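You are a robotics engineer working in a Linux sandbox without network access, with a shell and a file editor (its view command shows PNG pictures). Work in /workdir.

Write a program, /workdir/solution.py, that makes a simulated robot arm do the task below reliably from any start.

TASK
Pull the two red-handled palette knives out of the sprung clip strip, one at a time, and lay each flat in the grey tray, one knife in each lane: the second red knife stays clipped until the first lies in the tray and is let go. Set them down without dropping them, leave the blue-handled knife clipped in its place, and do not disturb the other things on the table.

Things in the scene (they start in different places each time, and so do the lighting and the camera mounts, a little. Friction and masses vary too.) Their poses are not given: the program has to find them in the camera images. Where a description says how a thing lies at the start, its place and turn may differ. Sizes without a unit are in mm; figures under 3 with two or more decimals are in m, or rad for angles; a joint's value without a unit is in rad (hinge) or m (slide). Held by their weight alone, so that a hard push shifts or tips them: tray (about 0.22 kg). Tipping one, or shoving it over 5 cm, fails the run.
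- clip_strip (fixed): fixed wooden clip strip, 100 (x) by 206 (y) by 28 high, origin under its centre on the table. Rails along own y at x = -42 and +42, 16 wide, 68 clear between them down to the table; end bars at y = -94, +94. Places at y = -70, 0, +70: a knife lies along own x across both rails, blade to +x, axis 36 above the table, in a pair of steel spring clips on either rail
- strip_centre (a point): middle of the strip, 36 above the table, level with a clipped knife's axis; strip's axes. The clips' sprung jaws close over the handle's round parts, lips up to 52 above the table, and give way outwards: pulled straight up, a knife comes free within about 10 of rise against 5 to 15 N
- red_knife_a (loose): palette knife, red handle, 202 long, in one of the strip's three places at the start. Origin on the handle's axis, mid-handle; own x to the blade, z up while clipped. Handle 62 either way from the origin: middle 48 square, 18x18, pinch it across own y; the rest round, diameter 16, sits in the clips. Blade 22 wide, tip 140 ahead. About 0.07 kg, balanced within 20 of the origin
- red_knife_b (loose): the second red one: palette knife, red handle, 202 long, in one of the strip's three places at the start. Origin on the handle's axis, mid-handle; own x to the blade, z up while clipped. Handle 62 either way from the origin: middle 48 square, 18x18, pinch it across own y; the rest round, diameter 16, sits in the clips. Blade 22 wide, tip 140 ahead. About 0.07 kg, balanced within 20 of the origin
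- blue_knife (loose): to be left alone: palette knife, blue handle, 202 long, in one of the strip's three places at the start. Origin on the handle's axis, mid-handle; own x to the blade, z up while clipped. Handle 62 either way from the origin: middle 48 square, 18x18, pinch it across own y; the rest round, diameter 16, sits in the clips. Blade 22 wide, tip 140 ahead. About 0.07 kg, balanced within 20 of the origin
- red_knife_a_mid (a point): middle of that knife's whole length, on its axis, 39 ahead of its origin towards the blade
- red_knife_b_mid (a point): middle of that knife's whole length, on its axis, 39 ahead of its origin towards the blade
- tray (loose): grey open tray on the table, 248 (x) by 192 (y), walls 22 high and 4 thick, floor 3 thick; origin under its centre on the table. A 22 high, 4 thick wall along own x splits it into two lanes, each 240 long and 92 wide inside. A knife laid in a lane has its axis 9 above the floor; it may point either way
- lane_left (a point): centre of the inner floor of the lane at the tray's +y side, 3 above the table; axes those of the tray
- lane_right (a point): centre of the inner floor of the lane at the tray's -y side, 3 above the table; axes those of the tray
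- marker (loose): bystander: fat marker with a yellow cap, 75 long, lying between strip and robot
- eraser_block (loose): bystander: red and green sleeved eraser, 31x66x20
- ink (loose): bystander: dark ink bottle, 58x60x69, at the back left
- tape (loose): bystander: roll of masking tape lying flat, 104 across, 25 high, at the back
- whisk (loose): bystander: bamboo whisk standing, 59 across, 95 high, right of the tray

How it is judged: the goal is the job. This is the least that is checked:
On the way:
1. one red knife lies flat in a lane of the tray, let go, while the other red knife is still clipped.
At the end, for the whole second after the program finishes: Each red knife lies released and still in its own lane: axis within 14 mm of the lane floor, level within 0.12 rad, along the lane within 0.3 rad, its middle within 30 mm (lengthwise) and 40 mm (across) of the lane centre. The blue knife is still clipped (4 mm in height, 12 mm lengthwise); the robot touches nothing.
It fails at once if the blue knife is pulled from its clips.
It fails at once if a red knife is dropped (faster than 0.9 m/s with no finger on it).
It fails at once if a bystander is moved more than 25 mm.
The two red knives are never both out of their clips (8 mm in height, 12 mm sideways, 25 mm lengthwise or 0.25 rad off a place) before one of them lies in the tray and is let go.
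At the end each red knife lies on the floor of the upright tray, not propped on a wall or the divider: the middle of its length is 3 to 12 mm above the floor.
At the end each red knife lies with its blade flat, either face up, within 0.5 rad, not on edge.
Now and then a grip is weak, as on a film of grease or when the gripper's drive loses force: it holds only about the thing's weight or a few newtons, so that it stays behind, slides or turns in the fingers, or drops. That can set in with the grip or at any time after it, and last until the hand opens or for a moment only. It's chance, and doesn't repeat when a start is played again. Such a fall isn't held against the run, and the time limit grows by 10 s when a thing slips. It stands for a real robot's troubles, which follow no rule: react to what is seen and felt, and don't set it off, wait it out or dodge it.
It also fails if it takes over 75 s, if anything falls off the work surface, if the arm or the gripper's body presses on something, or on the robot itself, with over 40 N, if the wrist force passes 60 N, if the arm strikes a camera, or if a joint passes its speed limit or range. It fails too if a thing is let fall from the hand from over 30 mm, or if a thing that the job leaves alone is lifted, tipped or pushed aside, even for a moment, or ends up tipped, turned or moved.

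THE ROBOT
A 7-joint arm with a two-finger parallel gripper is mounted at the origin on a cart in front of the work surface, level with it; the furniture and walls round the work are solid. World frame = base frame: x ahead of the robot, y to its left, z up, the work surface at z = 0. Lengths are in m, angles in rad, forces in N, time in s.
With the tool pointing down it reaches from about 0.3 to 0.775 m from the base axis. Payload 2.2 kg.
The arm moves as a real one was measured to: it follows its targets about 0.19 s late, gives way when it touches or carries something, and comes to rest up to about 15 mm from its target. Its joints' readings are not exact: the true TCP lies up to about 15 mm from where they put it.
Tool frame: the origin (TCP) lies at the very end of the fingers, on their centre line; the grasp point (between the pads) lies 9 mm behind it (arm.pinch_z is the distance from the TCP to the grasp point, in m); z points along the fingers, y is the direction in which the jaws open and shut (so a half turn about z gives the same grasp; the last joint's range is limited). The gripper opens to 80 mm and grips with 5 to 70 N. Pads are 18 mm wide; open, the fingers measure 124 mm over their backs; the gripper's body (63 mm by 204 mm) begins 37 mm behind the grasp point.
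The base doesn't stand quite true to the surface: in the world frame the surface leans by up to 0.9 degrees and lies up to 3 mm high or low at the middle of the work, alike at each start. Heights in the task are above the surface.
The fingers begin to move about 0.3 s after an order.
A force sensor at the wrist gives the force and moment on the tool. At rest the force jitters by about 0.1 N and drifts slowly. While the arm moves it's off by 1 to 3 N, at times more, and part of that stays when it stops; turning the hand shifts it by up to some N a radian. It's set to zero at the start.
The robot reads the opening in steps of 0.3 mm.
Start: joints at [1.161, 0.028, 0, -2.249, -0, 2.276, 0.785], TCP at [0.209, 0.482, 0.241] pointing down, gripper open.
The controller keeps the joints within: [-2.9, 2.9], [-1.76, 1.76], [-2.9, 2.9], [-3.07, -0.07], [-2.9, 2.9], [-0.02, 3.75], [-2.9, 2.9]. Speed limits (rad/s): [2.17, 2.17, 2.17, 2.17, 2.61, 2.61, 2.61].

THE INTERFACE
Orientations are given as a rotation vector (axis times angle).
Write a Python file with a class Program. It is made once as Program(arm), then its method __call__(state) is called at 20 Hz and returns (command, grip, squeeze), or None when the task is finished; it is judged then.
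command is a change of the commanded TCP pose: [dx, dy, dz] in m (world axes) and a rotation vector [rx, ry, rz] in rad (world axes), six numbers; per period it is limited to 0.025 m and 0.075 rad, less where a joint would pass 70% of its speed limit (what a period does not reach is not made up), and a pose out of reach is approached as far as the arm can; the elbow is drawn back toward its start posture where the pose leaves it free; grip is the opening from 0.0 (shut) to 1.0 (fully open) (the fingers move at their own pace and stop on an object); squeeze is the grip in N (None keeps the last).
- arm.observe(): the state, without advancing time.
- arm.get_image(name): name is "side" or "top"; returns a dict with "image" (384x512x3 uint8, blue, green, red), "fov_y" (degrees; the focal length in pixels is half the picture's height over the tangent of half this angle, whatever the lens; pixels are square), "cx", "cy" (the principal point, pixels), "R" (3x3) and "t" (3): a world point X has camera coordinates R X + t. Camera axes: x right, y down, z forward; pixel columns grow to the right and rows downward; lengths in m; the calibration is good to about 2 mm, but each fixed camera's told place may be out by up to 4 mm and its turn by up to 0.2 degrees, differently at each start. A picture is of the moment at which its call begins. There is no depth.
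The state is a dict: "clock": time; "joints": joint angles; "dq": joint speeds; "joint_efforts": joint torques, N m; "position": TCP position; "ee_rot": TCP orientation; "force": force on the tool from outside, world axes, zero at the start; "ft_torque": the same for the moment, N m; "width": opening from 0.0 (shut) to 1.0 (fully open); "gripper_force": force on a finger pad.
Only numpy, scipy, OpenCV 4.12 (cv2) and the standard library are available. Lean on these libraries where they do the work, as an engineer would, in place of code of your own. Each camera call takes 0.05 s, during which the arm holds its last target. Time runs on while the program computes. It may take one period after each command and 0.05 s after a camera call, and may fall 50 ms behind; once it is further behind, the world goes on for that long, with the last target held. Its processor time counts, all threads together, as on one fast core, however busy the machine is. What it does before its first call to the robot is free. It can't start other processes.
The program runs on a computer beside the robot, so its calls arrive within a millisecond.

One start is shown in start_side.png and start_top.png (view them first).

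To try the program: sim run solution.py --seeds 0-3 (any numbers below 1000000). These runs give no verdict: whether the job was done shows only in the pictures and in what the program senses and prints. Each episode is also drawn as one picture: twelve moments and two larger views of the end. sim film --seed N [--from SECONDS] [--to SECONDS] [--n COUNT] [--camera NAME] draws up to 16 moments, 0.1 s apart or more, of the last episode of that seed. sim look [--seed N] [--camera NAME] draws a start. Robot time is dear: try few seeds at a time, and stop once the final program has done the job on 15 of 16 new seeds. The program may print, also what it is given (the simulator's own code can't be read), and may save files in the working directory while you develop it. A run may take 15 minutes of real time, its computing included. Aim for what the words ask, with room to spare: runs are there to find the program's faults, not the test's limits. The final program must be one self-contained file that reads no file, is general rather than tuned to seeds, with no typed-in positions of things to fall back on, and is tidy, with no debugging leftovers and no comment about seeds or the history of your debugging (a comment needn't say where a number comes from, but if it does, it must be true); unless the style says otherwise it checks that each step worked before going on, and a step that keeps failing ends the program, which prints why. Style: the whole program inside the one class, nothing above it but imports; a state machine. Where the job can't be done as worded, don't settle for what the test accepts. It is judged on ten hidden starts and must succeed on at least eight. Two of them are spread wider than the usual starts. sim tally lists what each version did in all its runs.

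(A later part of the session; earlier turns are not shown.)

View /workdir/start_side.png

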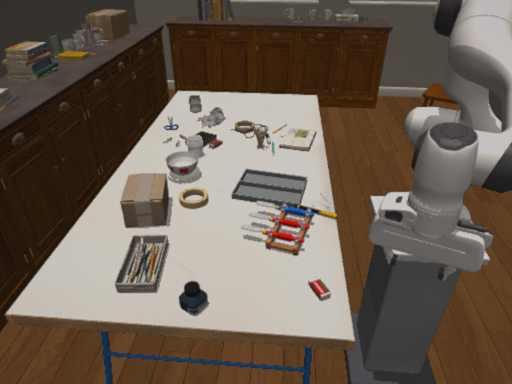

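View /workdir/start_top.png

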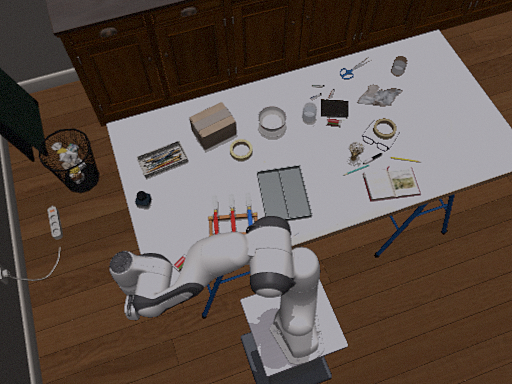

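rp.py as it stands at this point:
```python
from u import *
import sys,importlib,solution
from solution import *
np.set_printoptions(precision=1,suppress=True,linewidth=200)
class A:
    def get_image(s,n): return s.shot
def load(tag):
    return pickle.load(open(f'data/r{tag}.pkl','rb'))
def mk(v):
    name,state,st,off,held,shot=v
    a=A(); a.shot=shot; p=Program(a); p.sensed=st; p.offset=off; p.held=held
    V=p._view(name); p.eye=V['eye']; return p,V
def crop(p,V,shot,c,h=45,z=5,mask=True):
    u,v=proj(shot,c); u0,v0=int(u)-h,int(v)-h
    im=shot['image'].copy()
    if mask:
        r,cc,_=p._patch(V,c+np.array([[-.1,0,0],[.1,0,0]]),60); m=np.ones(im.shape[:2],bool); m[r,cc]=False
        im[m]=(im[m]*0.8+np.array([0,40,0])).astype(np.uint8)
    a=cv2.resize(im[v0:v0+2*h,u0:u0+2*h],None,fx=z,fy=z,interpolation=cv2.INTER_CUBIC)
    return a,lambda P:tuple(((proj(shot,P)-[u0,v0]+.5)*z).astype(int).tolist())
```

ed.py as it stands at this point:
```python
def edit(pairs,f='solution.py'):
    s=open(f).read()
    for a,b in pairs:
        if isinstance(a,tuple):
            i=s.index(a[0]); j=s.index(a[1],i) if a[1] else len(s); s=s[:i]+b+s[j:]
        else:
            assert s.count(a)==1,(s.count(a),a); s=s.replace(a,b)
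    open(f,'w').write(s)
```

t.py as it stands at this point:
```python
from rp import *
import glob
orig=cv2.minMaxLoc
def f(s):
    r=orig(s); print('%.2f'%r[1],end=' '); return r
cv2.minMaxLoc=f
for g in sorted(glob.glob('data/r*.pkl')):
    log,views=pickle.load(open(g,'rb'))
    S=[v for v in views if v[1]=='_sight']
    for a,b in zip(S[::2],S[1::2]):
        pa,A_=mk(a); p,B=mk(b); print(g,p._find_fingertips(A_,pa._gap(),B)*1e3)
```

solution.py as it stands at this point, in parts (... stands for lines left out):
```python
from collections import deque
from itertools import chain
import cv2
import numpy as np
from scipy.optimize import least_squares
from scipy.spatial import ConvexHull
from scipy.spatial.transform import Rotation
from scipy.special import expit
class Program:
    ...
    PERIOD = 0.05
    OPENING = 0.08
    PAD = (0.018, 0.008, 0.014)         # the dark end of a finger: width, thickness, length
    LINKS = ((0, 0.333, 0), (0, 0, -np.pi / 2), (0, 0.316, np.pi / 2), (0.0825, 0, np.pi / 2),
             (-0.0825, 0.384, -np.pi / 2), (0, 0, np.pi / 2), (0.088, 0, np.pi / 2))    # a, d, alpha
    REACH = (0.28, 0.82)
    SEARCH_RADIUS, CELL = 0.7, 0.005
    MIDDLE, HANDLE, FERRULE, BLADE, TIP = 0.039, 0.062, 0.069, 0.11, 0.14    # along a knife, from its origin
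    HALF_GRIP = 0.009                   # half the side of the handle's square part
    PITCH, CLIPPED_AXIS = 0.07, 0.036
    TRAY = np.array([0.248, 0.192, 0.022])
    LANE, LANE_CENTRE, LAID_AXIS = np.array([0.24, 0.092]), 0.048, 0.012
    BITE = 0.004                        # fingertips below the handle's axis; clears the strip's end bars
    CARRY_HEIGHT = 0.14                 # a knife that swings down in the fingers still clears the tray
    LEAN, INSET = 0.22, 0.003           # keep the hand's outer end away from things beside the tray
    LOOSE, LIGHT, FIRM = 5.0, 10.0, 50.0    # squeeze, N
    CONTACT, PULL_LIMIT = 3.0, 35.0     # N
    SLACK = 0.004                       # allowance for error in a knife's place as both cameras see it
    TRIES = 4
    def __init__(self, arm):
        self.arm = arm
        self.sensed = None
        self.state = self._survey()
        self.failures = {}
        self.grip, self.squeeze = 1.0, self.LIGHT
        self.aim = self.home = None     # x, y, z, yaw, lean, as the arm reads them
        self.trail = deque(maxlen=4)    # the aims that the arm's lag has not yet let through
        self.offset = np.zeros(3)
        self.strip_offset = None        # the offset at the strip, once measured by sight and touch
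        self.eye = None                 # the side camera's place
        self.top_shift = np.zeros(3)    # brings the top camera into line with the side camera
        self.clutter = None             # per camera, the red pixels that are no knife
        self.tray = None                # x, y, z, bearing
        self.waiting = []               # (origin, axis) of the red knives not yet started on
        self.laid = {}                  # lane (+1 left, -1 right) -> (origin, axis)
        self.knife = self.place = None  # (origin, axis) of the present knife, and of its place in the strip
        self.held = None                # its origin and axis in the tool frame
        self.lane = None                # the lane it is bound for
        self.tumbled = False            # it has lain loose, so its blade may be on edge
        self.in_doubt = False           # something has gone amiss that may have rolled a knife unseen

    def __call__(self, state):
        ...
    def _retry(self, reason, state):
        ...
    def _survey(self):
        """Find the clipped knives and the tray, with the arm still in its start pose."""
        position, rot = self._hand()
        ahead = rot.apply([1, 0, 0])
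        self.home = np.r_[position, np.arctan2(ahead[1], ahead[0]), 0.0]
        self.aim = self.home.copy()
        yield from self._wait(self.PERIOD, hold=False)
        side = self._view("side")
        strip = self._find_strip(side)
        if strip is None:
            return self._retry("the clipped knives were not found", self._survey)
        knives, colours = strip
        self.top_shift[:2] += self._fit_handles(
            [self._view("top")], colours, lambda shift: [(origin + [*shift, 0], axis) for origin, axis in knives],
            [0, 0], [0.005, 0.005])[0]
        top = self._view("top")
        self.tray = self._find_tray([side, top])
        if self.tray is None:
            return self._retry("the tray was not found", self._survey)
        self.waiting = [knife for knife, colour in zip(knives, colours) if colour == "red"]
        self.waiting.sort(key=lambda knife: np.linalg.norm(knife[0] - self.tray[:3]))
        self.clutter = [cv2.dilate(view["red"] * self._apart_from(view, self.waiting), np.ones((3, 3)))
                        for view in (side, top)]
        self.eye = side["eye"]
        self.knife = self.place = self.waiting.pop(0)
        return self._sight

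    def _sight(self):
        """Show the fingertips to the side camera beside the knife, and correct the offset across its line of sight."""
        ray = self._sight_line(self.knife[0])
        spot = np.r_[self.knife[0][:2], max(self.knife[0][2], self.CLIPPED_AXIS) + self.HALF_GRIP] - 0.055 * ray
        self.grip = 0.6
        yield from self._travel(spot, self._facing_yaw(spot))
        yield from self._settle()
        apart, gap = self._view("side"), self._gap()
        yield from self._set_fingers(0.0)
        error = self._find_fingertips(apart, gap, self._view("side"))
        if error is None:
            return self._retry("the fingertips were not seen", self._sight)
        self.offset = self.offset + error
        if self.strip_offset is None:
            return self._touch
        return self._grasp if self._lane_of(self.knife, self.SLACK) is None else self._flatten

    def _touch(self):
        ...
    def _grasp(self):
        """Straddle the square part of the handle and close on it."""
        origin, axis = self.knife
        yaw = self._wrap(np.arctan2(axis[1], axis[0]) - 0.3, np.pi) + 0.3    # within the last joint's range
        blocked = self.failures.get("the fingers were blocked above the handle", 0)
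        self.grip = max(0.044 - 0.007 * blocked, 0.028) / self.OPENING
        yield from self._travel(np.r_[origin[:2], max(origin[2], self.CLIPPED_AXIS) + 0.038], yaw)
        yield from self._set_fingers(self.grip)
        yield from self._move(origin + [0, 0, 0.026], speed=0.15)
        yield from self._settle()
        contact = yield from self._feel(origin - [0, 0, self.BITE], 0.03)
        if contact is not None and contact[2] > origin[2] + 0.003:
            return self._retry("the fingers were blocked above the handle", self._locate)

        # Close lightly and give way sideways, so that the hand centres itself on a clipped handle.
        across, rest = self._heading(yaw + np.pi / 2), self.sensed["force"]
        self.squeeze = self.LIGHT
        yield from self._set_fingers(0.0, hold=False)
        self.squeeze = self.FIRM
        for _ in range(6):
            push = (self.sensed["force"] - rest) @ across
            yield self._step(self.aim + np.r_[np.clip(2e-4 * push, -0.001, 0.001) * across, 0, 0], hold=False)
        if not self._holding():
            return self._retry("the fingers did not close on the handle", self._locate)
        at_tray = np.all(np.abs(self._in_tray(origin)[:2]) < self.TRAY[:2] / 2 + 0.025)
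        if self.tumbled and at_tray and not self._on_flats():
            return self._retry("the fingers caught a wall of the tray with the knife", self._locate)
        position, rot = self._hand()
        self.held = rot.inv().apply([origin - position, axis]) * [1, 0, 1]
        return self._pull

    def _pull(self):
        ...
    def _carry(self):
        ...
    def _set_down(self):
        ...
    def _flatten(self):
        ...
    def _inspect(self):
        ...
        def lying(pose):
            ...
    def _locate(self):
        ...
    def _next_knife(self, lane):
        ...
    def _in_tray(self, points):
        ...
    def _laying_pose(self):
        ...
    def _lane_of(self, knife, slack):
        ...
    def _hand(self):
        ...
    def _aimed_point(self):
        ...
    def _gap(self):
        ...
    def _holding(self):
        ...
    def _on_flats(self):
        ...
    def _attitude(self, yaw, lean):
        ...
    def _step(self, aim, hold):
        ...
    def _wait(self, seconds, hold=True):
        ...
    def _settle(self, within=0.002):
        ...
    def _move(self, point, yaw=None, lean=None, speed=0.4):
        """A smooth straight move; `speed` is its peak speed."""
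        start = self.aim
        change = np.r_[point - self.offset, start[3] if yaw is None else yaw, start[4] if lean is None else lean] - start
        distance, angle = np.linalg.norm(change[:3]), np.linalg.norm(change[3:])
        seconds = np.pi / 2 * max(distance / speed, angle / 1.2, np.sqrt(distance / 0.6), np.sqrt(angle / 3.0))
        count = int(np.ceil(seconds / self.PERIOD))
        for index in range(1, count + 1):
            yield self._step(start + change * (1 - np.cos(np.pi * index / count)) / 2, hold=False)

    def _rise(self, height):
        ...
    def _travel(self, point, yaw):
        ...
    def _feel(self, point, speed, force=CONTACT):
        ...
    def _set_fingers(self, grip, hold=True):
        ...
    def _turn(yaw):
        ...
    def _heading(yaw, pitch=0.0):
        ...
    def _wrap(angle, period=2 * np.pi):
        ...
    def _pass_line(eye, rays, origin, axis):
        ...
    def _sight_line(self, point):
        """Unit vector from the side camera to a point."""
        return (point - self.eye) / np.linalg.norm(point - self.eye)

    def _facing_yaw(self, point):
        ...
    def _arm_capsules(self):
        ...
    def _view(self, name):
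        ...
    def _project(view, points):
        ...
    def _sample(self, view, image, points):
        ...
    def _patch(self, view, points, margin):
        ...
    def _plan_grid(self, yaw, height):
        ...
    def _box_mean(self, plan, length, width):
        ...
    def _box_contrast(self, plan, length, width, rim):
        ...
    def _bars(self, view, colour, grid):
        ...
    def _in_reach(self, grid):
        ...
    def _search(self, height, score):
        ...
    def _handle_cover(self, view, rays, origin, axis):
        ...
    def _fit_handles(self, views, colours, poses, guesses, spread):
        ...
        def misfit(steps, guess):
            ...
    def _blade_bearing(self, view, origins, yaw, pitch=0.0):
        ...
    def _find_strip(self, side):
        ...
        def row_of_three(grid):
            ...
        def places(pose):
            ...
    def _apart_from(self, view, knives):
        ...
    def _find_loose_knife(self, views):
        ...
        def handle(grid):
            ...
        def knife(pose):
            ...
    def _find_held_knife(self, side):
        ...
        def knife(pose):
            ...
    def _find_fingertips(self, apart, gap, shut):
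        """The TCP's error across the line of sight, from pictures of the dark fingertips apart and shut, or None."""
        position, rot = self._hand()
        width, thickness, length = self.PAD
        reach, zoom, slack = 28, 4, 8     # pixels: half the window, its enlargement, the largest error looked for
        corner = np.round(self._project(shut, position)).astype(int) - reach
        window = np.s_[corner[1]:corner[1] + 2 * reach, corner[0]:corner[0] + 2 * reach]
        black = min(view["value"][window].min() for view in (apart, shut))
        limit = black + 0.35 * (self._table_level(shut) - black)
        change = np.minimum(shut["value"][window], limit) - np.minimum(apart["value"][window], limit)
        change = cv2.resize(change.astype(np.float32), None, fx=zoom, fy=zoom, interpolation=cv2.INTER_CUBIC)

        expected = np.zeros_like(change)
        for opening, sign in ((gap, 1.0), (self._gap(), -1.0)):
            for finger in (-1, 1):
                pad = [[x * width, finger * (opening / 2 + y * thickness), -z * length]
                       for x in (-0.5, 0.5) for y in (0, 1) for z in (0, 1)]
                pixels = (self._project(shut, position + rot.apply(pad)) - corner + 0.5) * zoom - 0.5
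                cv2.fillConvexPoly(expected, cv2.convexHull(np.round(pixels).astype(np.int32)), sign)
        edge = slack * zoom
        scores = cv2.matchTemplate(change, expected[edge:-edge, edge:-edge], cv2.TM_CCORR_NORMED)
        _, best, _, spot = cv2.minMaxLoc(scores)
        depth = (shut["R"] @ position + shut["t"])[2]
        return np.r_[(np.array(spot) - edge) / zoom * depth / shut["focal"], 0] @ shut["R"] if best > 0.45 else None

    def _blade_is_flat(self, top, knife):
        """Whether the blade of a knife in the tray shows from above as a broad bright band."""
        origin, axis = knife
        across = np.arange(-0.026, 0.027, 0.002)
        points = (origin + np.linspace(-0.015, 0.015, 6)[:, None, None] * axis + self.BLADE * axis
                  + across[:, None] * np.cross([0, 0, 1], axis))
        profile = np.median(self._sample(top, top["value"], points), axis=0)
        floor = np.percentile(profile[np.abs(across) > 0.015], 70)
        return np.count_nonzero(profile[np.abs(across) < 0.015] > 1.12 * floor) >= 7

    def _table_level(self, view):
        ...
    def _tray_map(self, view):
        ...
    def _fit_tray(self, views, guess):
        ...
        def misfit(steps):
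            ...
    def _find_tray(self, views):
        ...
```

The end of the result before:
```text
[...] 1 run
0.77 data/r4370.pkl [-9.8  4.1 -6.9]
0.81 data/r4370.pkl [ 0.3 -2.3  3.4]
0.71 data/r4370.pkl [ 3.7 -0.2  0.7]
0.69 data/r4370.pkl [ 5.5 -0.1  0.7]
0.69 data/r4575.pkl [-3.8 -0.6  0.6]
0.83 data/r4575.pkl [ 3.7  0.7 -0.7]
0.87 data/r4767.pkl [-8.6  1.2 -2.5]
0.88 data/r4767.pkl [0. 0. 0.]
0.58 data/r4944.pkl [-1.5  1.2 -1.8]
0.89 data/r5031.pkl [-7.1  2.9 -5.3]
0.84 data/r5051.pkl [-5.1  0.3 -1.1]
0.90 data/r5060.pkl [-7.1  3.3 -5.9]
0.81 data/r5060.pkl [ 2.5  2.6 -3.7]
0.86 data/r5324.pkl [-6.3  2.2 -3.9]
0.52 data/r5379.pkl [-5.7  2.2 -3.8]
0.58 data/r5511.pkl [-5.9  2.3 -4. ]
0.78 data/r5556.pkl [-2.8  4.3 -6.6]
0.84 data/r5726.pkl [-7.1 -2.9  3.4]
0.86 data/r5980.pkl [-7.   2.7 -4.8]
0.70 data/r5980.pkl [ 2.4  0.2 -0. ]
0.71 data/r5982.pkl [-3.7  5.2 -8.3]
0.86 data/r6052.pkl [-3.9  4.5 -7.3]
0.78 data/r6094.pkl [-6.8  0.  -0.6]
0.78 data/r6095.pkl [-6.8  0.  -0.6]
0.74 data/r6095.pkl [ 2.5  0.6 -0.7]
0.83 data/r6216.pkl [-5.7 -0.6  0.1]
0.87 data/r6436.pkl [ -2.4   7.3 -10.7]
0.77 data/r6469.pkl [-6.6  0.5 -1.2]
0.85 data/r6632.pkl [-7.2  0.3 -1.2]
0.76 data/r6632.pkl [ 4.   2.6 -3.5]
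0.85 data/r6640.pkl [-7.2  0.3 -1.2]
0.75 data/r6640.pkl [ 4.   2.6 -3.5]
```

```bash
cd /workdir; cat > t.py <<'E'
from rp import *
T=[]
for tag in ('5379','5511','4944','4575'):
    log,views=load(tag)
    S=[v for v in views if v[1]=='_sight'][:2]
    col=[]
    for v in S:
        p,V=mk(v); a,f=crop(p,V,v[5],p._hand()[0],h=28,z=8,mask=False); col.append(a)
    u,w=np.round(p._project(V,p._hand()[0])).astype(int)
    print(tag,V['value'][w-28:w+28,u-28:u+28].min(),V['value'][w-6:w+6,u-6:u+6].min(),p._table_level(V))
    T.append(np.vstack(col))
cv2.imwrite('v.png',np.hstack(T))
log,_=load('5980'); lim=np.array([2.17]*4+[2.61]*3)
for n,st,*_ in log:
    r=np.abs(st['dq'])/lim
    if r.max()>0.6: print(n,round(st['clock'],2),r.argmax(),round(r.max(),2))
E
python3 t.py
```

View /workdir/v.png

```text
5379 22.0 49.0 164.7832
5511 19.0 34.0 142.09668
4944 44.0 45.0 123.734375
4575 16.0 26.0 169.67285
_carry 15.17 6 0.63
_carry 15.22 6 0.66
_carry 15.27 6 0.68
_carry 15.32 6 0.69
_carry 15.37 6 0.69
_carry 15.42 6 0.68
_carry 15.47 6 0.67
_carry 15.52 6 0.65
_carry 15.57 6 0.62
```

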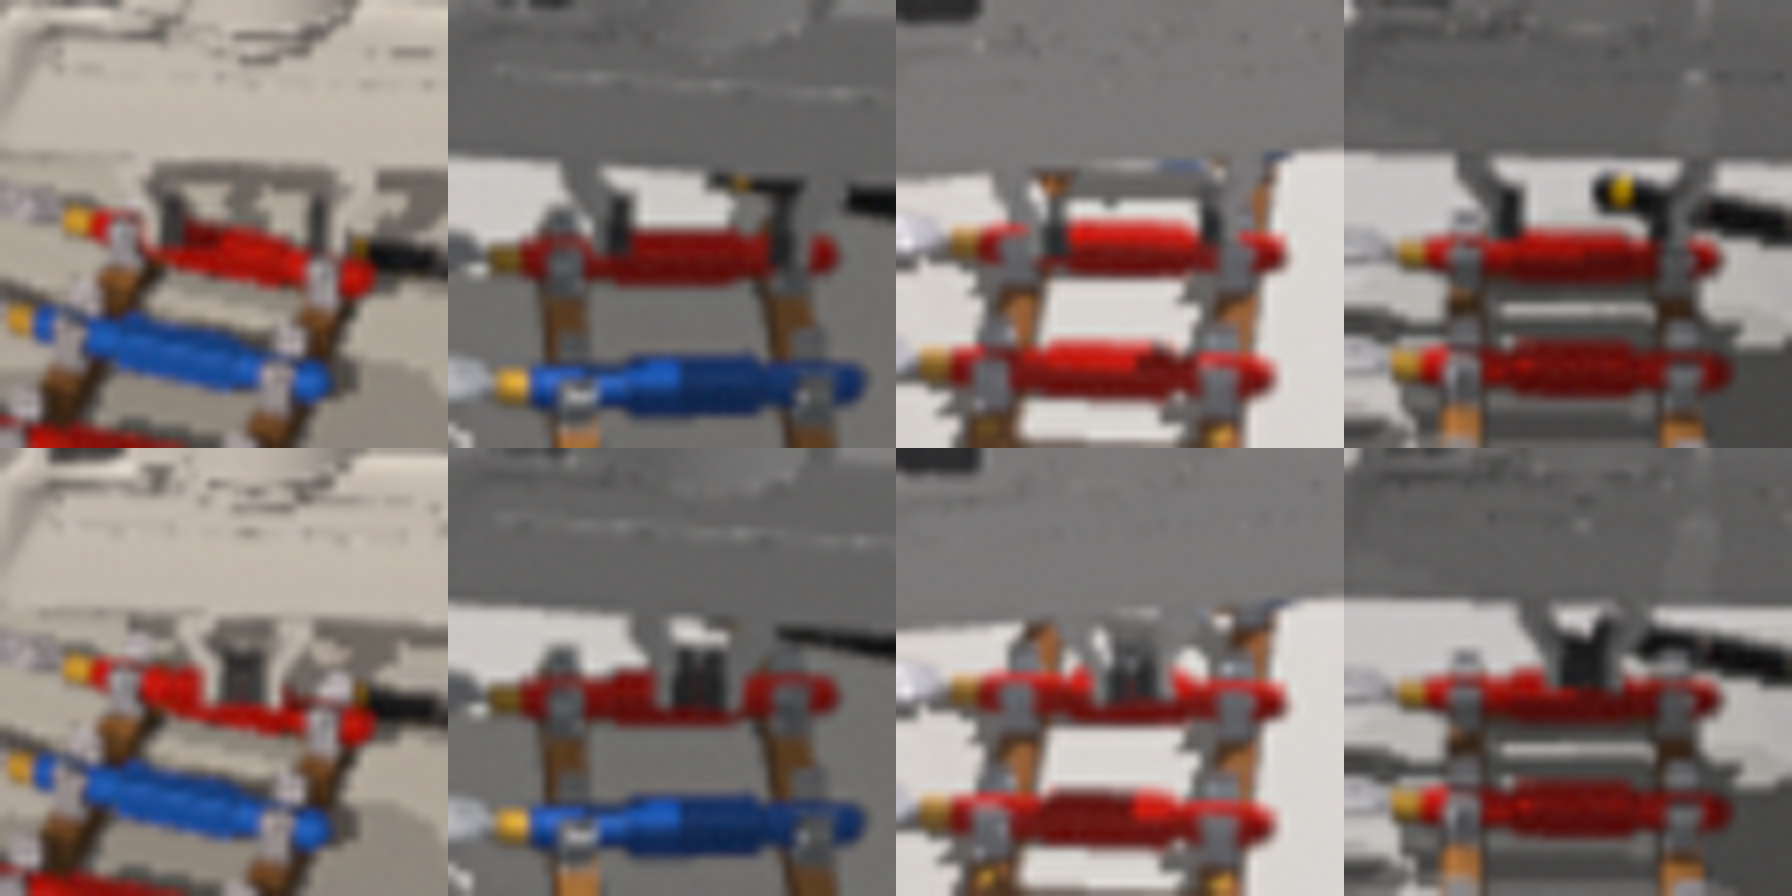

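```bash
cd /workdir; python3 - <<'E'
from ed import edit
edit([
("        self.eye = None                 # the side camera's place\n","        self.scene = None               # the side camera's first view, with the arm out of the way\n"),
('        self.eye = side["eye"]\n','        self.scene = side\n'),
("        return (point - self.eye) / np.linalg.norm(point - self.eye)\n",'        ray = point - self.scene["eye"]\n        return ray / np.linalg.norm(ray)\n'),
(("        black = min(view","        expected = np"),''),
(("        edge = slack * zoom","    def _blade_is_flat"),'''
        # Only changes among the dark shades count; how dark the fingertips are depends on the light.
        table, black, edge = self._table_level(self.scene), shut["value"][window].min(), slack * zoom
        usable = self.scene["value"][window] > black + 0.25 * (table - black)
        matches = []
        for limit in black + np.array([0.2, 0.3, 0.4, 0.5]) * (table - black):
            change = usable * (np.minimum(shut["value"][window], limit) - np.minimum(apart["value"][window], limit))
            change = cv2.resize(change.astype(np.float32), None, fx=zoom, fy=zoom, interpolation=cv2.INTER_CUBIC)
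            scores = cv2.matchTemplate(change, expected[edge:-edge, edge:-edge], cv2.TM_CCORR_NORMED)
            _, score, _, spot = cv2.minMaxLoc(scores)
            matches.append((score, spot))
        score, spot = max(matches)
        depth = (shut["R"] @ position + shut["t"])[2]
        return np.r_[(np.array(spot) - edge) / zoom * depth / shut["focal"], 0] @ shut["R"] if score > 0.45 else None

'''),
("expected = np.zeros_like(change)","expected = np.zeros((2 * reach * zoom, 2 * reach * zoom), np.float32)"),
("        self.grip = 0.6\n","        spot[2] += 0.015 * self.failures.get(unseen, 0)    # a new try gets a new background\n        self.grip = 0.6\n"),
("        ray = self._sight_line(self.knife[0])\n",'        unseen = "the fingertips were not seen"\n        ray = self._sight_line(self.knife[0])\n'),
('self._retry("the fingertips were not seen", self._sight)','self._retry(unseen, self._sight)'),
('''        blocked = self.failures.get("the fingers were blocked above the handle", 0)
        self.grip = max(0.044 - 0.007 * blocked, 0.028) / self.OPENING
''','''        blocked = "the fingers were blocked above the handle"
        self.grip = max(0.044 - 0.007 * self.failures.get(blocked, 0), 0.028) / self.OPENING
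'''),
('self._retry("the fingers were blocked above the handle", self._locate)','self._retry(blocked, self._locate)'),
("        seconds = np.pi / 2 * max(distance / speed, angle / 1.2, np.sqrt(distance / 0.6), np.sqrt(angle / 3.0))\n",
'''        wrist = abs(change[3] - np.arctan2(point[1], point[0]) + np.arctan2(start[1], start[0]))
        seconds = np.pi / 2 * max(distance / speed, angle / 1.2, wrist / 1.4, np.sqrt(distance / 0.6), np.sqrt(angle / 3))
'''),
])
E
cat > t.py <<'E'
from rp import *
import glob
orig=cv2.minMaxLoc
def f(s):
    r=orig(s); print('%.2f'%r[1],r[3],end=' '); return r
cv2.minMaxLoc=f
for g in sorted(glob.glob('data/r*.pkl')):
    log,views=pickle.load(open(g,'rb'))
    S=[v for v in views if v[1]=='_sight']
    for a,b in zip(S[::2],S[1::2]):
        pa,A_=mk(a); p,B=mk(b); p.scene=mk(views[0])[1]; print(g,p._find_fingertips(A_,pa._gap(),B)*1e3)
E
python3 t.py; cat solution.py; awk 'length>120{print FILENAME": "FNR": "length}' solution.py
```

```text
0.75 (44, 43) 0.84 (44, 43) 0.88 (44, 44) 0.86 (44, 43) data/r4370.pkl [-9.9  4.5 -7.5]
0.71 (31, 27) 0.82 (32, 27) 0.75 (32, 28) 0.75 (32, 30) data/r4370.pkl [ 0.3 -2.3  3.4]
0.80 (28, 30) 0.74 (28, 31) 0.68 (28, 32) 0.69 (28, 33) data/r4370.pkl [ 3.7 -0.7  1.4]
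0.79 (26, 30) 0.72 (26, 31) 0.67 (26, 32) 0.69 (26, 32) data/r4370.pkl [ 5.5 -0.6  1.4]
0.66 (37, 31) 0.77 (37, 31) 0.80 (37, 31) 0.77 (37, 32) data/r4575.pkl [-3.8 -0.6  0.6]
0.71 (28, 33) 0.79 (28, 33) 0.81 (28, 33) 0.78 (28, 32) data/r4575.pkl [ 3.7  0.7 -0.7]
0.85 (44, 36) 0.87 (44, 36) 0.85 (44, 36) 0.82 (44, 36) data/r4767.pkl [-8.6  1.2 -2.5]
0.87 (32, 32) 0.89 (32, 32) 0.85 (32, 33) 0.80 (32, 33) data/r4767.pkl [0. 0. 0.]
0.61 (34, 35) 0.75 (34, 36) 0.82 (34, 36) 0.78 (35, 37) data/r4944.pkl [-1.6  1.6 -2.4]
0.83 (42, 41) 0.89 (42, 41) 0.89 (42, 41) 0.86 (42, 40) data/r5031.pkl [-7.1  2.9 -5.3]
0.84 (39, 35) 0.83 (39, 35) 0.79 (38, 35) 0.76 (38, 35) data/r5051.pkl [-5.2  0.7 -1.7]
0.83 (42, 42) 0.90 (42, 42) 0.90 (42, 42) 0.87 (42, 42) data/r5060.pkl [-7.1  3.3 -5.9]
0.57 (29, 37) 0.62 (29, 37) 0.64 (29, 37) 0.65 (30, 36) data/r5060.pkl [ 1.7  2.1 -2.9]
0.80 (41, 39) 0.87 (41, 39) 0.91 (41, 38) 0.91 (41, 38) data/r5324.pkl [-6.2  1.8 -3.3]
0.19 (31, 22) 0.47 (39, 38) 0.67 (39, 35) 0.80 (38, 36) data/r5379.pkl [-4.8  1.4 -2.5]
0.67 (40, 39) 0.79 (40, 39) 0.85 (40, 40) 0.86 (40, 40) data/r5511.pkl [-6.   2.7 -4.6]
0.74 (36, 44) 0.77 (36, 44) 0.56 (35, 44) 0.40 (35, 44) data/r5556.pkl [-2.8  4.3 -6.6]
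0.86 (42, 26) 0.88 (42, 27) 0.86 (42, 27) 0.84 (42, 27) data/r5726.pkl [-7.1 -2.5  2.8]
0.82 (42, 42) 0.88 (42, 41) 0.90 (42, 41) 0.89 (42, 42) data/r5980.pkl [-7.   2.7 -4.8]
0.61 (29, 31) 0.73 (29, 32) 0.80 (29, 34) 0.82 (29, 34) data/r5980.pkl [ 2.3  1.1 -1.4]
0.70 (36, 44) 0.84 (36, 45) 0.86 (37, 45) 0.84 (37, 44) data/r5982.pkl [-4.5  5.1 -8.3]
0.81 (35, 43) 0.86 (36, 43) 0.85 (36, 43) 0.80 (35, 41) data/r6052.pkl [-3.9  4.5 -7.3]
0.74 (42, 33) 0.81 (42, 33) 0.86 (42, 33) 0.88 (42, 33) data/r6094.pkl [-6.8  0.  -0.6]
0.75 (42, 33) 0.82 (42, 33) 0.86 (42, 33) 0.88 (42, 33) data/r6095.pkl [-6.8  0.  -0.6]
0.66 (30, 30) 0.75 (29, 33) 0.80 (29, 33) 0.83 (30, 33) data/r6095.pkl [ 1.7  0.6 -0.7]
0.82 (40, 32) 0.87 (40, 32) 0.86 (40, 32) 0.83 (40, 31) data/r6216.pkl [-5.7 -0.6  0.1]
0.78 (34, 47) 0.83 (34, 48) 0.81 (34, 48) 0.75 (34, 47) data/r6436.pkl [ -2.4   6.8 -10. ]
0.78 (42, 34) 0.82 (42, 34) 0.82 (41, 35) 0.79 (41, 34) data/r6469.pkl [-6.6  0.5 -1.2]
0.85 (42, 34) 0.87 (42, 34) 0.84 (41, 34) 0.77 (41, 34) data/r6632.pkl [-7.2  0.3 -1.2]
0.72 (27, 37) 0.76 (27, 36) 0.74 (27, 34) 0.73 (27, 33) data/r6632.pkl [ 4.   2.1 -2.8]
0.85 (42, 34) 0.87 (42, 34) 0.84 (41, 34) 0.77 (41, 34) data/r6640.pkl [-7.2  0.3 -1.2]
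0.73 (27, 37) 0.76 (27, 35) 0.74 (27, 34) 0.72 (27, 33) data/r6640.pkl [ 4.   1.7 -2.1]
from collections import deque
from itertools import chain

import cv2
import numpy as np
from scipy.optimize import least_squares
from scipy.spatial import ConvexHull
from scipy.spatial.transform import Rotation
from scipy.special import expit


class Program:
    """Moves the two red palette knives from the clip strip to the two lanes of the tray.

    A state machine. Each state is a generator that yields one command per period and returns the next state:

        survey -> sight -> touch -> grasp -> pull -> carry -> set_down -> inspect -> grasp (second knife) ...

    A knife that is missed, lost or badly laid leads to `locate`, which finds it again and has it picked up anew.
    One that may have rolled on to its edge is felt for, and pushed over, by `flatten`.
    Positions are those seen by the side camera; `offset` takes the arm's own readings into that frame.
    """

    PERIOD = 0.05
    OPENING = 0.08
    PAD = (0.018, 0.008, 0.014)         # the dark end of a finger: width, thickness, length
    LINKS = ((0, 0.333, 0), (0, 0, -np.pi / 2), (0, 0.316, np.pi / 2), (0.0825, 0, np.pi / 2),
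             (-0.0825, 0.384, -np.pi / 2), (0, 0, np.pi / 2), (0.088, 0, np.pi / 2))    # a, d, alpha
    REACH = (0.28, 0.82)
    SEARCH_RADIUS, CELL = 0.7, 0.005

    MIDDLE, HANDLE, FERRULE, BLADE, TIP = 0.039, 0.062, 0.069, 0.11, 0.14    # along a knife, from its origin
    HALF_GRIP = 0.009                   # half the side of the handle's square part
    PITCH, CLIPPED_AXIS = 0.07, 0.036
    TRAY = np.array([0.248, 0.192, 0.022])
    LANE, LANE_CENTRE, LAID_AXIS = np.array([0.24, 0.092]), 0.048, 0.012

    BITE = 0.004                        # fingertips below the handle's axis; clears the strip's end bars
    CARRY_HEIGHT = 0.14                 # a knife that swings down in the fingers still clears the tray
    LEAN, INSET = 0.22, 0.003           # keep the hand's outer end away from things beside the tray
    LOOSE, LIGHT, FIRM = 5.0, 10.0, 50.0    # squeeze, N
    CONTACT, PULL_LIMIT = 3.0, 35.0     # N
    SLACK = 0.004                       # allowance for error in a knife's place as both cameras see it
    TRIES = 4

    def __init__(self, arm):
        self.arm = arm
        self.sensed = None
        self.state = self._survey()
        self.failures = {}
        self.grip, self.squeeze = 1.0, self.LIGHT
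        self.aim = self.home = None     # x, y, z, yaw, lean, as the arm reads them
        self.trail = deque(maxlen=4)    # the aims that the arm's lag has not yet let through
        self.offset = np.zeros(3)
        self.strip_offset = None        # the offset at the strip, once measured by sight and touch
        self.scene = None               # the side camera's first view, with the arm out of the way
        self.top_shift = np.zeros(3)    # brings the top camera into line with the side camera
        self.clutter = None             # per camera, the red pixels that are no knife
        self.tray = None                # x, y, z, bearing
        self.waiting = []               # (origin, axis) of the red knives not yet started on
        self.laid = {}                  # lane (+1 left, -1 right) -> (origin, axis)
        self.knife = self.place = None  # (origin, axis) of the present knife, and of its place in the strip
        self.held = None                # its origin and axis in the tool frame
        self.lane = None                # the lane it is bound for
        self.tumbled = False            # it has lain loose, so its blade may be on edge
        self.in_doubt = False           # something has gone amiss that may have rolled a knife unseen

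    def __call__(self, state):
        self.sensed = state
        while self.state is not None:
            try:
                return next(self.state), self.grip, self.squeeze
            except StopIteration as end:
                self.state = end.value() if end.value else None
        return None

    def _retry(self, reason, state):
        """The state to try next, or None (the end) if this failure keeps coming back."""
        self.failures[reason] = self.failures.get(reason, 0) + 1
        if self.failures[reason] >= self.TRIES:
            print(f"Stopping: {reason}, {self.TRIES} times over.")
            return None
        print(f"{self.sensed['clock']:.1f} s: {reason}; trying again.")
        return state

    # ------------------------------------------------------------------ states

    def _survey(self):
        """Find the clipped knives and the tray, with the arm still in its start pose."""
        position, rot = self._hand()
        ahead = rot.apply([1, 0, 0])
        self.home = np.r_[position, np.arctan2(ahead[1], ahead[0]), 0.0]
        self.aim = self.home.copy()
        yield from self._wait(self.PERIOD, hold=False)
        side = self._view("side")
        strip = self._find_strip(side)
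        if strip is None:
            return self._retry("the clipped knives were not found", self._survey)
        knives, colours = strip
        self.top_shift[:2] += self._fit_handles(
            [self._view("top")], colours, lambda shift: [(origin + [*shift, 0], axis) for origin, axis in knives],
            [0, 0], [0.005, 0.005])[0]
        top = self._view("top")
        self.tray = self._find_tray([side, top])
        if self.tray is None:
            return self._retry("the tray was not found", self._survey)
        self.waiting = [knife for knife, colour in zip(knives, colours) if colour == "red"]
        self.waiting.sort(key=lambda knife: np.linalg.norm(knife[0] - self.tray[:3]))
        self.clutter = [cv2.dilate(view["red"] * self._apart_from(view, self.waiting), np.ones((3, 3)))
                        for view in (side, top)]
        self.scene = side
        self.knife = self.place = self.waiting.pop(0)
        return self._sight

    def _sight(self):
        """Show the fingertips to the side camera beside the knife, and correct the offset across its line of sight."""
        unseen = "the fingertips were not seen"
        ray = self._sight_line(self.knife[0])
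        spot = np.r_[self.knife[0][:2], max(self.knife[0][2], self.CLIPPED_AXIS) + self.HALF_GRIP] - 0.055 * ray
        spot[2] += 0.015 * self.failures.get(unseen, 0)    # a new try gets a new background
        self.grip = 0.6
        yield from self._travel(spot, self._facing_yaw(spot))
        yield from self._settle()
        apart, gap = self._view("side"), self._gap()
        yield from self._set_fingers(0.0)
        error = self._find_fingertips(apart, gap, self._view("side"))
        if error is None:
            return self._retry(unseen, self._sight)
        self.offset = self.offset + error
        if self.strip_offset is None:
            return self._touch
        return self._grasp if self._lane_of(self.knife, self.SLACK) is None else self._flatten

    def _touch(self):
        """Follow the line of sight down on to the clipped handle: contact gives the rest of the offset."""
        crown = self.knife[0] + [0, 0, self.HALF_GRIP]
        ray = self._sight_line(crown)
        yield from self._move(crown - 0.035 * ray)
        yield from self._settle(0.003)
        contact = yield from self._feel(crown + 0.035 * ray, 0.03)
        if contact is not None:
            self.offset = self.offset + ray * (crown[2] - contact[2]) / ray[2]
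            self.strip_offset = self.offset
        yield from self._rise(crown[2] + 0.03)
        return self._grasp if contact is not None else self._retry("the handle was not felt", self._sight)

    def _grasp(self):
        """Straddle the square part of the handle and close on it."""
        origin, axis = self.knife
        yaw = self._wrap(np.arctan2(axis[1], axis[0]) - 0.3, np.pi) + 0.3    # within the last joint's range
        blocked = "the fingers were blocked above the handle"
        self.grip = max(0.044 - 0.007 * self.failures.get(blocked, 0), 0.028) / self.OPENING
        yield from self._travel(np.r_[origin[:2], max(origin[2], self.CLIPPED_AXIS) + 0.038], yaw)
        yield from self._set_fingers(self.grip)
        yield from self._move(origin + [0, 0, 0.026], speed=0.15)
        yield from self._settle()
        contact = yield from self._feel(origin - [0, 0, self.BITE], 0.03)
        if contact is not None and contact[2] > origin[2] + 0.003:
            return self._retry(blocked, self._locate)

        # Close lightly and give way sideways, so that the hand centres itself on a clipped handle.
        across, rest = self._heading(yaw + np.pi / 2), self.sensed["force"]
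        self.squeeze = self.LIGHT
        yield from self._set_fingers(0.0, hold=False)
        self.squeeze = self.FIRM
        for _ in range(6):
            push = (self.sensed["force"] - rest) @ across
            yield self._step(self.aim + np.r_[np.clip(2e-4 * push, -0.001, 0.001) * across, 0, 0], hold=False)
        if not self._holding():
            return self._retry("the fingers did not close on the handle", self._locate)
        at_tray = np.all(np.abs(self._in_tray(origin)[:2]) < self.TRAY[:2] / 2 + 0.025)
        if self.tumbled and at_tray and not self._on_flats():
            return self._retry("the fingers caught a wall of the tray with the knife", self._locate)
        position, rot = self._hand()
        self.held = rot.inv().apply([origin - position, axis]) * [1, 0, 1]
        return self._pull

    def _pull(self):
        """Draw the knife straight up out of its clips, slowly at first."""
        start, rest = self._aimed_point(), self.sensed["force"]
        for command in self._move(start + [0, 0, 0.03], speed=0.04):
            if np.linalg.norm(self.sensed["force"] - rest) > self.PULL_LIMIT:
                yield from self._move(start)
                return self._retry("the knife would not come free", self._locate)
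            yield command
        yield from self._rise(self.CARRY_HEIGHT)
        return self._carry if self._holding() else self._retry("the knife stayed behind", self._locate)

    def _carry(self):
        """Take the knife above a free lane and see how it sits in the fingers."""
        far = -np.sign(self._in_tray(self.place[0])[1])
        self.lane = -far if far in self.laid else far
        spot = np.r_[self._laying_pose()[0][:2], self.CARRY_HEIGHT]
        self.squeeze = self.FIRM
        for command in chain(self._travel(spot, self._facing_yaw(spot) - np.pi / 2), self._settle(0.005)):
            if not self._holding():
                return self._retry("the knife slipped out of the fingers", self._locate)
            yield command
        held = self._find_held_knife(self._view("side"))
        if held is None:
            return self._retry("the knife was not seen in the hand", self._carry)
        self.held = held
        return self._set_down

    def _set_down(self):
        """Lower the knife until it rests on the lane's floor, and let go."""
        goal, yaw, lean = self._laying_pose()
        slope = self._hand()[1].apply(self.held[1])[2]
        droop = max(-self.TIP * slope, self.HANDLE * slope)
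        # A knife that has turned in the fingers is held loosely, and levels itself as its low end meets the floor.
        turned = abs(slope) > 0.15
        self.squeeze = self.LOOSE if turned else self.LIGHT
        yield from self._move(np.r_[goal[:2], min(goal[2] + 0.034 + droop, self.CARRY_HEIGHT)], yaw, lean, 0.2)
        yield from self._settle(0.003)
        contact = yield from self._feel(goal - [0, 0, 0.02], 0.03, self.CONTACT * (2 if turned else 1))
        if not self._holding():
            return self._retry("the knife slipped out of the fingers", self._locate)
        if contact is None or contact[2] > goal[2] + 0.012:
            return self._retry("the knife did not come down on the lane's floor", self._carry)
        askew = not self._on_flats()
        self.in_doubt |= askew
        rot, way = self._hand()[1], np.sign(self.held[1][0])
        origin = rot.apply([way * self.held[0] @ self.held[1], 0, -self.BITE])
        self.knife = contact + origin, rot.apply([way, 0, 0])
        yield from self._set_fingers((self._gap() + 0.012) / self.OPENING, hold=False)
        yield from self._move(self._aimed_point() + [0, 0, 0.035], speed=0.08)
< truncated lines 259-536 >
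...        "capsules": self._arm_capsules(),
        }

    @staticmethod
    def _project(view, points):
        local = np.asarray(points) @ view["R"].T + view["t"]
        return local[..., :2] / local[..., 2:] * view["focal"] + view["centre"]

    def _sample(self, view, image, points):
        """Values of a map where the world points appear (zero outside the picture)."""
        pixels = np.atleast_2d(self._project(view, points)).astype(np.float32)
        pixels = pixels.reshape(-1, *pixels.shape[-2:])
        return cv2.remap(image, pixels, None, cv2.INTER_LINEAR).reshape(np.shape(points)[:-1])

    def _patch(self, view, points, margin):
        """Rows, columns and rays of the pixels round some world points that the robot does not hide."""
        inside = np.zeros(view["value"].shape, np.uint8)
        hull = cv2.convexHull(np.round(self._project(view, points)).astype(np.int32))
        cv2.fillConvexPoly(inside, hull, 1)
        cv2.polylines(inside, [hull], True, 1, 2 * margin)
        rows, cols = np.nonzero(inside)
        rays = np.c_[(np.c_[cols, rows] - view["centre"]) / view["focal"], np.ones(len(rows))] @ view["R"]
        rays /= np.linalg.norm(rays, axis=1, keepdims=True)
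        seen = np.ones(len(rays), bool)
        for start, end, radius in view["capsules"]:
            length = np.linalg.norm(end - start)
            along, _ = self._pass_line(view["eye"], rays, start, (end - start) / length)
            nearest = start + np.clip(along / length, 0, 1)[:, None] * (end - start)
            seen &= np.linalg.norm(np.cross(nearest - view["eye"], rays), axis=1) > radius
        return rows[seen], cols[seen], rays[seen]

    def _plan_grid(self, yaw, height):
        """World points of a level grid over the arm's reach, its rows stepping along the given bearing."""
        steps = np.arange(-self.SEARCH_RADIUS, self.SEARCH_RADIUS, self.CELL)
        ahead, left = self._heading(yaw), self._heading(yaw + np.pi / 2)
        return [np.mean(self.REACH), 0, height] + steps[:, None, None] * ahead + steps[None, :, None] * left

    def _box_mean(self, plan, length, width):
        return cv2.blur(plan, (2 * round(width / self.CELL / 2) + 1, 2 * round(length / self.CELL / 2) + 1))

    def _box_contrast(self, plan, length, width, rim):
        """Mean of a plan view over a rectangle less its mean over the rim round it."""
        inner = self._box_mean(plan, length, width)
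        outer = self._box_mean(plan, length + 2 * rim, width + 2 * rim)
        share = length * width / ((length + 2 * rim) * (width + 2 * rim))
        return (inner - outer) / (1 - share)

    def _bars(self, view, colour, grid):
        """How well each point of a grid does as the middle of a handle of that colour."""
        return self._box_contrast(self._sample(view, colour, grid), 2 * self.HANDLE, 0.02, 0.015)

    def _in_reach(self, grid):
        return (grid[..., 0] > self.REACH[0]) & (np.hypot(grid[..., 0], grid[..., 1]) < self.REACH[1])

    def _search(self, height, score):
        """Best (score, point, bearing) of score(grid) over all places in reach and all bearings."""
        best = (-np.inf, None, None)
        for yaw in np.radians(np.arange(-90, 90, 6)):
            grid = self._plan_grid(yaw, height)
            scores = np.where(self._in_reach(grid), score(grid), -np.inf)
            cell = np.unravel_index(np.argmax(scores), scores.shape)
            if scores[cell] > best[0]:
                best = (scores[cell], grid[cell], yaw)
        return best

    # ------------------------------------------------------------------ finding things

    def _handle_cover(self, view, rays, origin, axis):
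        """How much of each pixel a knife's handle and its brass ferrule cover."""
        along, aside = self._pass_line(view["eye"], rays, origin, axis)
        blur = 0.45 * np.linalg.norm(origin - view["eye"]) / view["focal"]
        radius = 0.008 + 0.004 * expit((0.024 - np.abs(along)) / blur)
        handle = expit((radius - aside) / blur) * expit((self.HANDLE - np.abs(along)) / blur)
        ferrule = expit((0.007 - aside) / blur) * expit((0.007 - np.abs(along - self.FERRULE)) / blur)
        return handle, ferrule

    def _fit_handles(self, views, colours, poses, guesses, spread):
        """Fit the parameters of poses(parameters) -> [(origin, axis), ...] to the handles' colours.

        Returns the best fit from any of the guesses, and the least share of a handle's outline that has its colour."""
        guesses, spread = np.atleast_2d(guesses).astype(float), np.array(spread)
        patches = []
        for view in views:
            for index, colour in enumerate(colours):
                ends = [origin + reach * axis for origin, axis in (poses(guess)[index] for guess in guesses)
                        for reach in (-0.07, 0.08)]
                rows, cols, rays = self._patch(view, ends, 6)
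                patches.append((view, index, rays, view[colour][rows, cols], view["brass"][rows, cols]))

        def misfit(steps, guess):
            knives, parts = poses(guess + steps * spread), [0.5 * steps]
            for view, index, rays, colour, brass in patches:
                handle, ferrule = self._handle_cover(view, rays, *knives[index])
                parts += [handle - colour, 0.7 * (ferrule - brass)]
            return np.concatenate(parts)

        fits = [least_squares(misfit, np.zeros(len(spread)), args=(guess,), xtol=1e-2, ftol=1e-4, max_nfev=20)
                for guess in guesses]
        best = np.argmin([fit.cost for fit in fits])
        found = guesses[best] + spread * fits[best].x
        match, area = np.zeros(len(colours)), np.zeros(len(colours))
        for view, index, rays, colour, _ in patches:
            handle = self._handle_cover(view, rays, *poses(found)[index])[0]
            match[index] += handle @ colour
            area[index] += handle @ handle
        return found, np.min(match / np.maximum(area, 10.0))

    def _blade_bearing(self, view, origins, yaw, pitch=0.0):
        """Of a bearing and its reverse, the one that has the brass ferrules ahead of the handles."""
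        ahead = np.outer(self.FERRULE + np.linspace(-0.006, 0.006, 5), self._heading(yaw, pitch))
        brass = [self._sample(view, view["brass"], np.array(origins)[:, None] + sign * ahead).sum() for sign in (1, -1)]
        return yaw if brass[0] >= brass[1] else self._wrap(yaw + np.pi)

    def _find_strip(self, side):
        """(origin, axis) of the three clipped knives and their colours, or None."""
        cells = round(self.PITCH / self.CELL)

        def row_of_three(grid):
            red, blue = (self._bars(side, side[colour], grid) for colour in ("red", "blue"))
            reds, blues = ([np.roll(bars, k * cells, axis=1) for k in (-1, 0, 1)] for bars in (red, blue))
            return np.max([sum(reds) - reds[k] + blues[k] for k in range(3)], axis=0)

        def places(pose):
            centre, across = np.r_[pose[:2], self.CLIPPED_AXIS], self._heading(pose[2] + np.pi / 2)
            return [(centre + k * self.PITCH * across, self._heading(pose[2])) for k in (-1, 0, 1)]

        _, centre, yaw = self._search(self.CLIPPED_AXIS, row_of_three)
        origins = [origin for origin, _ in places([*centre[:2], yaw])]
        pose = [*centre[:2], self._blade_bearing(side, origins, yaw)]
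        blueness = [self._sample(side, side["blue"], origin + np.outer(np.linspace(-0.03, 0.03, 7), axis)).sum()
                    for origin, axis in places(pose)]
        colours = ["blue" if k == np.argmax(blueness) else "red" for k in range(3)]
        pose, match = self._fit_handles([side], colours, places, pose, [0.01, 0.01, 0.1])
        return (places(pose), colours) if match > 0.4 else None

    def _apart_from(self, view, knives):
        """A mask that is zero on the given knives' handles and one elsewhere."""
        mask = np.ones_like(view["red"])
        for origin, axis in knives:
            ends = np.round(self._project(view, origin + np.outer([-self.HANDLE, self.HANDLE], axis))).astype(int)
            cv2.line(mask, ends[0], ends[1], 0.0, round(0.032 * view["focal"] / np.linalg.norm(origin - view["eye"])))
        return mask

    def _find_loose_knife(self, views):
        """(origin, axis) of the red knife that is neither waiting nor laid, from both cameras, or None."""
        for view, clutter in zip(views, self.clutter):
            view["red"] = view["red"] * (1 - clutter) * self._apart_from(view, self.waiting + list(self.laid.values()))

        def handle(grid):
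            return sum(self._bars(view, view["red"], grid) for view in views)

        def knife(pose):
            return [(pose[:3], self._heading(*pose[3:]))]

        _, centre, yaw = max((self._search(height, handle) for height in (0.012, 0.034, 0.056)), key=lambda hit: hit[0])
        pose = [*centre, yaw, 0.0]
        for _ in range(2):
            pose, match = self._fit_handles(views, ["red"], knife, pose, [0.01, 0.01, 0.005, 0.1, 0.05])
            if self._blade_bearing(views[0], [pose[:3]], *pose[3:]) != pose[3]:
                pose[3:] = pose[3] + np.pi, -pose[4]
        return knife(pose)[0] if match > 0.4 else None

    def _find_held_knife(self, side):
        """Origin and axis of the knife in the tool frame, from its ends either side of the hand, or None."""
        position, rot = self._hand()
        way = np.sign(self.held[1][0])
        ahead, pivot = rot.apply([way, 0, 0]), position + rot.apply([0, 0, -self.BITE])
        upward = np.cross(self._sight_line(position), ahead)
        upward *= np.sign(upward[2]) / np.linalg.norm(upward)

        def knife(pose):
            axis = np.cos(pose[2]) * ahead + [0, 0, np.sin(pose[2])]
            return [(pivot + pose[0] * axis + pose[1] * upward, axis)]

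        guesses = [[slide, 0, pitch] for slide in (-0.015, 0.015) for pitch in np.linspace(-0.8, 0.8, 5)]
        pose, match = self._fit_handles([side], ["red"], knife, guesses, [0.01, 0.003, 0.1])
        origin, axis = knife(pose)[0]
        return rot.inv().apply([origin - position, axis]) if match > 0.4 else None

    def _find_fingertips(self, apart, gap, shut):
        """The TCP's error across the line of sight, from pictures of the dark fingertips apart and shut, or None."""
        position, rot = self._hand()
        width, thickness, length = self.PAD
        reach, zoom, slack = 28, 4, 8     # pixels: half the window, its enlargement, the largest error looked for
        corner = np.round(self._project(shut, position)).astype(int) - reach
        window = np.s_[corner[1]:corner[1] + 2 * reach, corner[0]:corner[0] + 2 * reach]
        expected = np.zeros((2 * reach * zoom, 2 * reach * zoom), np.float32)
        for opening, sign in ((gap, 1.0), (self._gap(), -1.0)):
            for finger in (-1, 1):
                pad = [[x * width, finger * (opening / 2 + y * thickness), -z * length]
                       for x in (-0.5, 0.5) for y in (0, 1) for z in (0, 1)]
                pixels = (self._project(shut, position + rot.apply(pad)) - corner + 0.5) * zoom - 0.5
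                cv2.fillConvexPoly(expected, cv2.convexHull(np.round(pixels).astype(np.int32)), sign)

        # Only changes among the dark shades count; how dark the fingertips are depends on the light.
        table, black, edge = self._table_level(self.scene), shut["value"][window].min(), slack * zoom
        usable = self.scene["value"][window] > black + 0.25 * (table - black)
        matches = []
        for limit in black + np.array([0.2, 0.3, 0.4, 0.5]) * (table - black):
            change = usable * (np.minimum(shut["value"][window], limit) - np.minimum(apart["value"][window], limit))
            change = cv2.resize(change.astype(np.float32), None, fx=zoom, fy=zoom, interpolation=cv2.INTER_CUBIC)
            scores = cv2.matchTemplate(change, expected[edge:-edge, edge:-edge], cv2.TM_CCORR_NORMED)
            _, score, _, spot = cv2.minMaxLoc(scores)
            matches.append((score, spot))
        score, spot = max(matches)
        depth = (shut["R"] @ position + shut["t"])[2]
        return np.r_[(np.array(spot) - edge) / zoom * depth / shut["focal"], 0] @ shut["R"] if score > 0.45 else None

    def _blade_is_flat(self, top, knife):
        """Whether the blade of a knife in the tray shows from above as a broad bright band."""
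        origin, axis = knife
        across = np.arange(-0.026, 0.027, 0.002)
        points = (origin + np.linspace(-0.015, 0.015, 6)[:, None, None] * axis + self.BLADE * axis
                  + across[:, None] * np.cross([0, 0, 1], axis))
        profile = np.median(self._sample(top, top["value"], points), axis=0)
        floor = np.percentile(profile[np.abs(across) > 0.015], 70)
        return np.count_nonzero(profile[np.abs(across) < 0.015] > 1.12 * floor) >= 7

    def _table_level(self, view):
        """The table's brightness, which fills most of the space ahead of the robot."""
        grid = self._plan_grid(0.0, 0.0)[::4, ::4]
        return np.median(self._sample(view, view["value"], grid)[self._in_reach(grid)])

    def _tray_map(self, view):
        """One where a pixel is grey and clearly darker than the table, else zero."""
        dark = np.clip((0.92 - view["value"] / self._table_level(view)) / 0.25, 0, 1)
        return (dark * np.clip((0.45 - view["chroma"]) / 0.15, 0, 1)).astype(np.float32)

    def _fit_tray(self, views, guess):
        """Fit the tray's outline in both cameras; its x, y, z and bearing, or None if the outline is not there."""
        corners = np.array([[x, y, z] for x in (-0.5, 0.5) for y in (-0.5, 0.5) for z in (0, 1)]) * self.TRAY
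        spread = np.array([0.01, 0.01, 0.002, 0.1])
        patches = []
        for view, weight in zip(views, (1.0, 0.5)):
            rows, cols, _ = self._patch(view, guess[:3] + self._turn(guess[3]).apply(corners), 6)
            patches.append((view, weight, np.c_[cols, rows], self._tray_map(view)[rows, cols]))

        def misfit(steps):
            pose, parts = guess + steps * spread, [0.5 * steps]
            for view, weight, pixels, grey in patches:
                edges = ConvexHull(self._project(view, pose[:3] + self._turn(pose[3]).apply(corners))).equations
                outside = (pixels @ edges[:, :2].T + edges[:, 2]).max(axis=1)
                parts.append(weight * (expit(-outside / 0.6) - grey))
            return np.concatenate(parts)

        fit = least_squares(misfit, np.zeros(4), xtol=1e-2, ftol=1e-4, max_nfev=25)
        return guess + fit.x * spread if np.mean(np.abs(fit.fun)) < 0.2 else None

    def _find_tray(self, views):
        side, grey = views[0], self._tray_map(views[0])
        _, centre, yaw = self._search(
            self.TRAY[2] / 2, lambda grid: self._box_contrast(self._sample(side, grey, grid), *self.TRAY[:2], 0.03))
        return self._fit_tray(views, np.r_[centre[:2], 0.0, yaw])
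solution.py: 383: 121
solution.py: 386: 122
solution.py: 418: 121
solution.py: 480: 124
```

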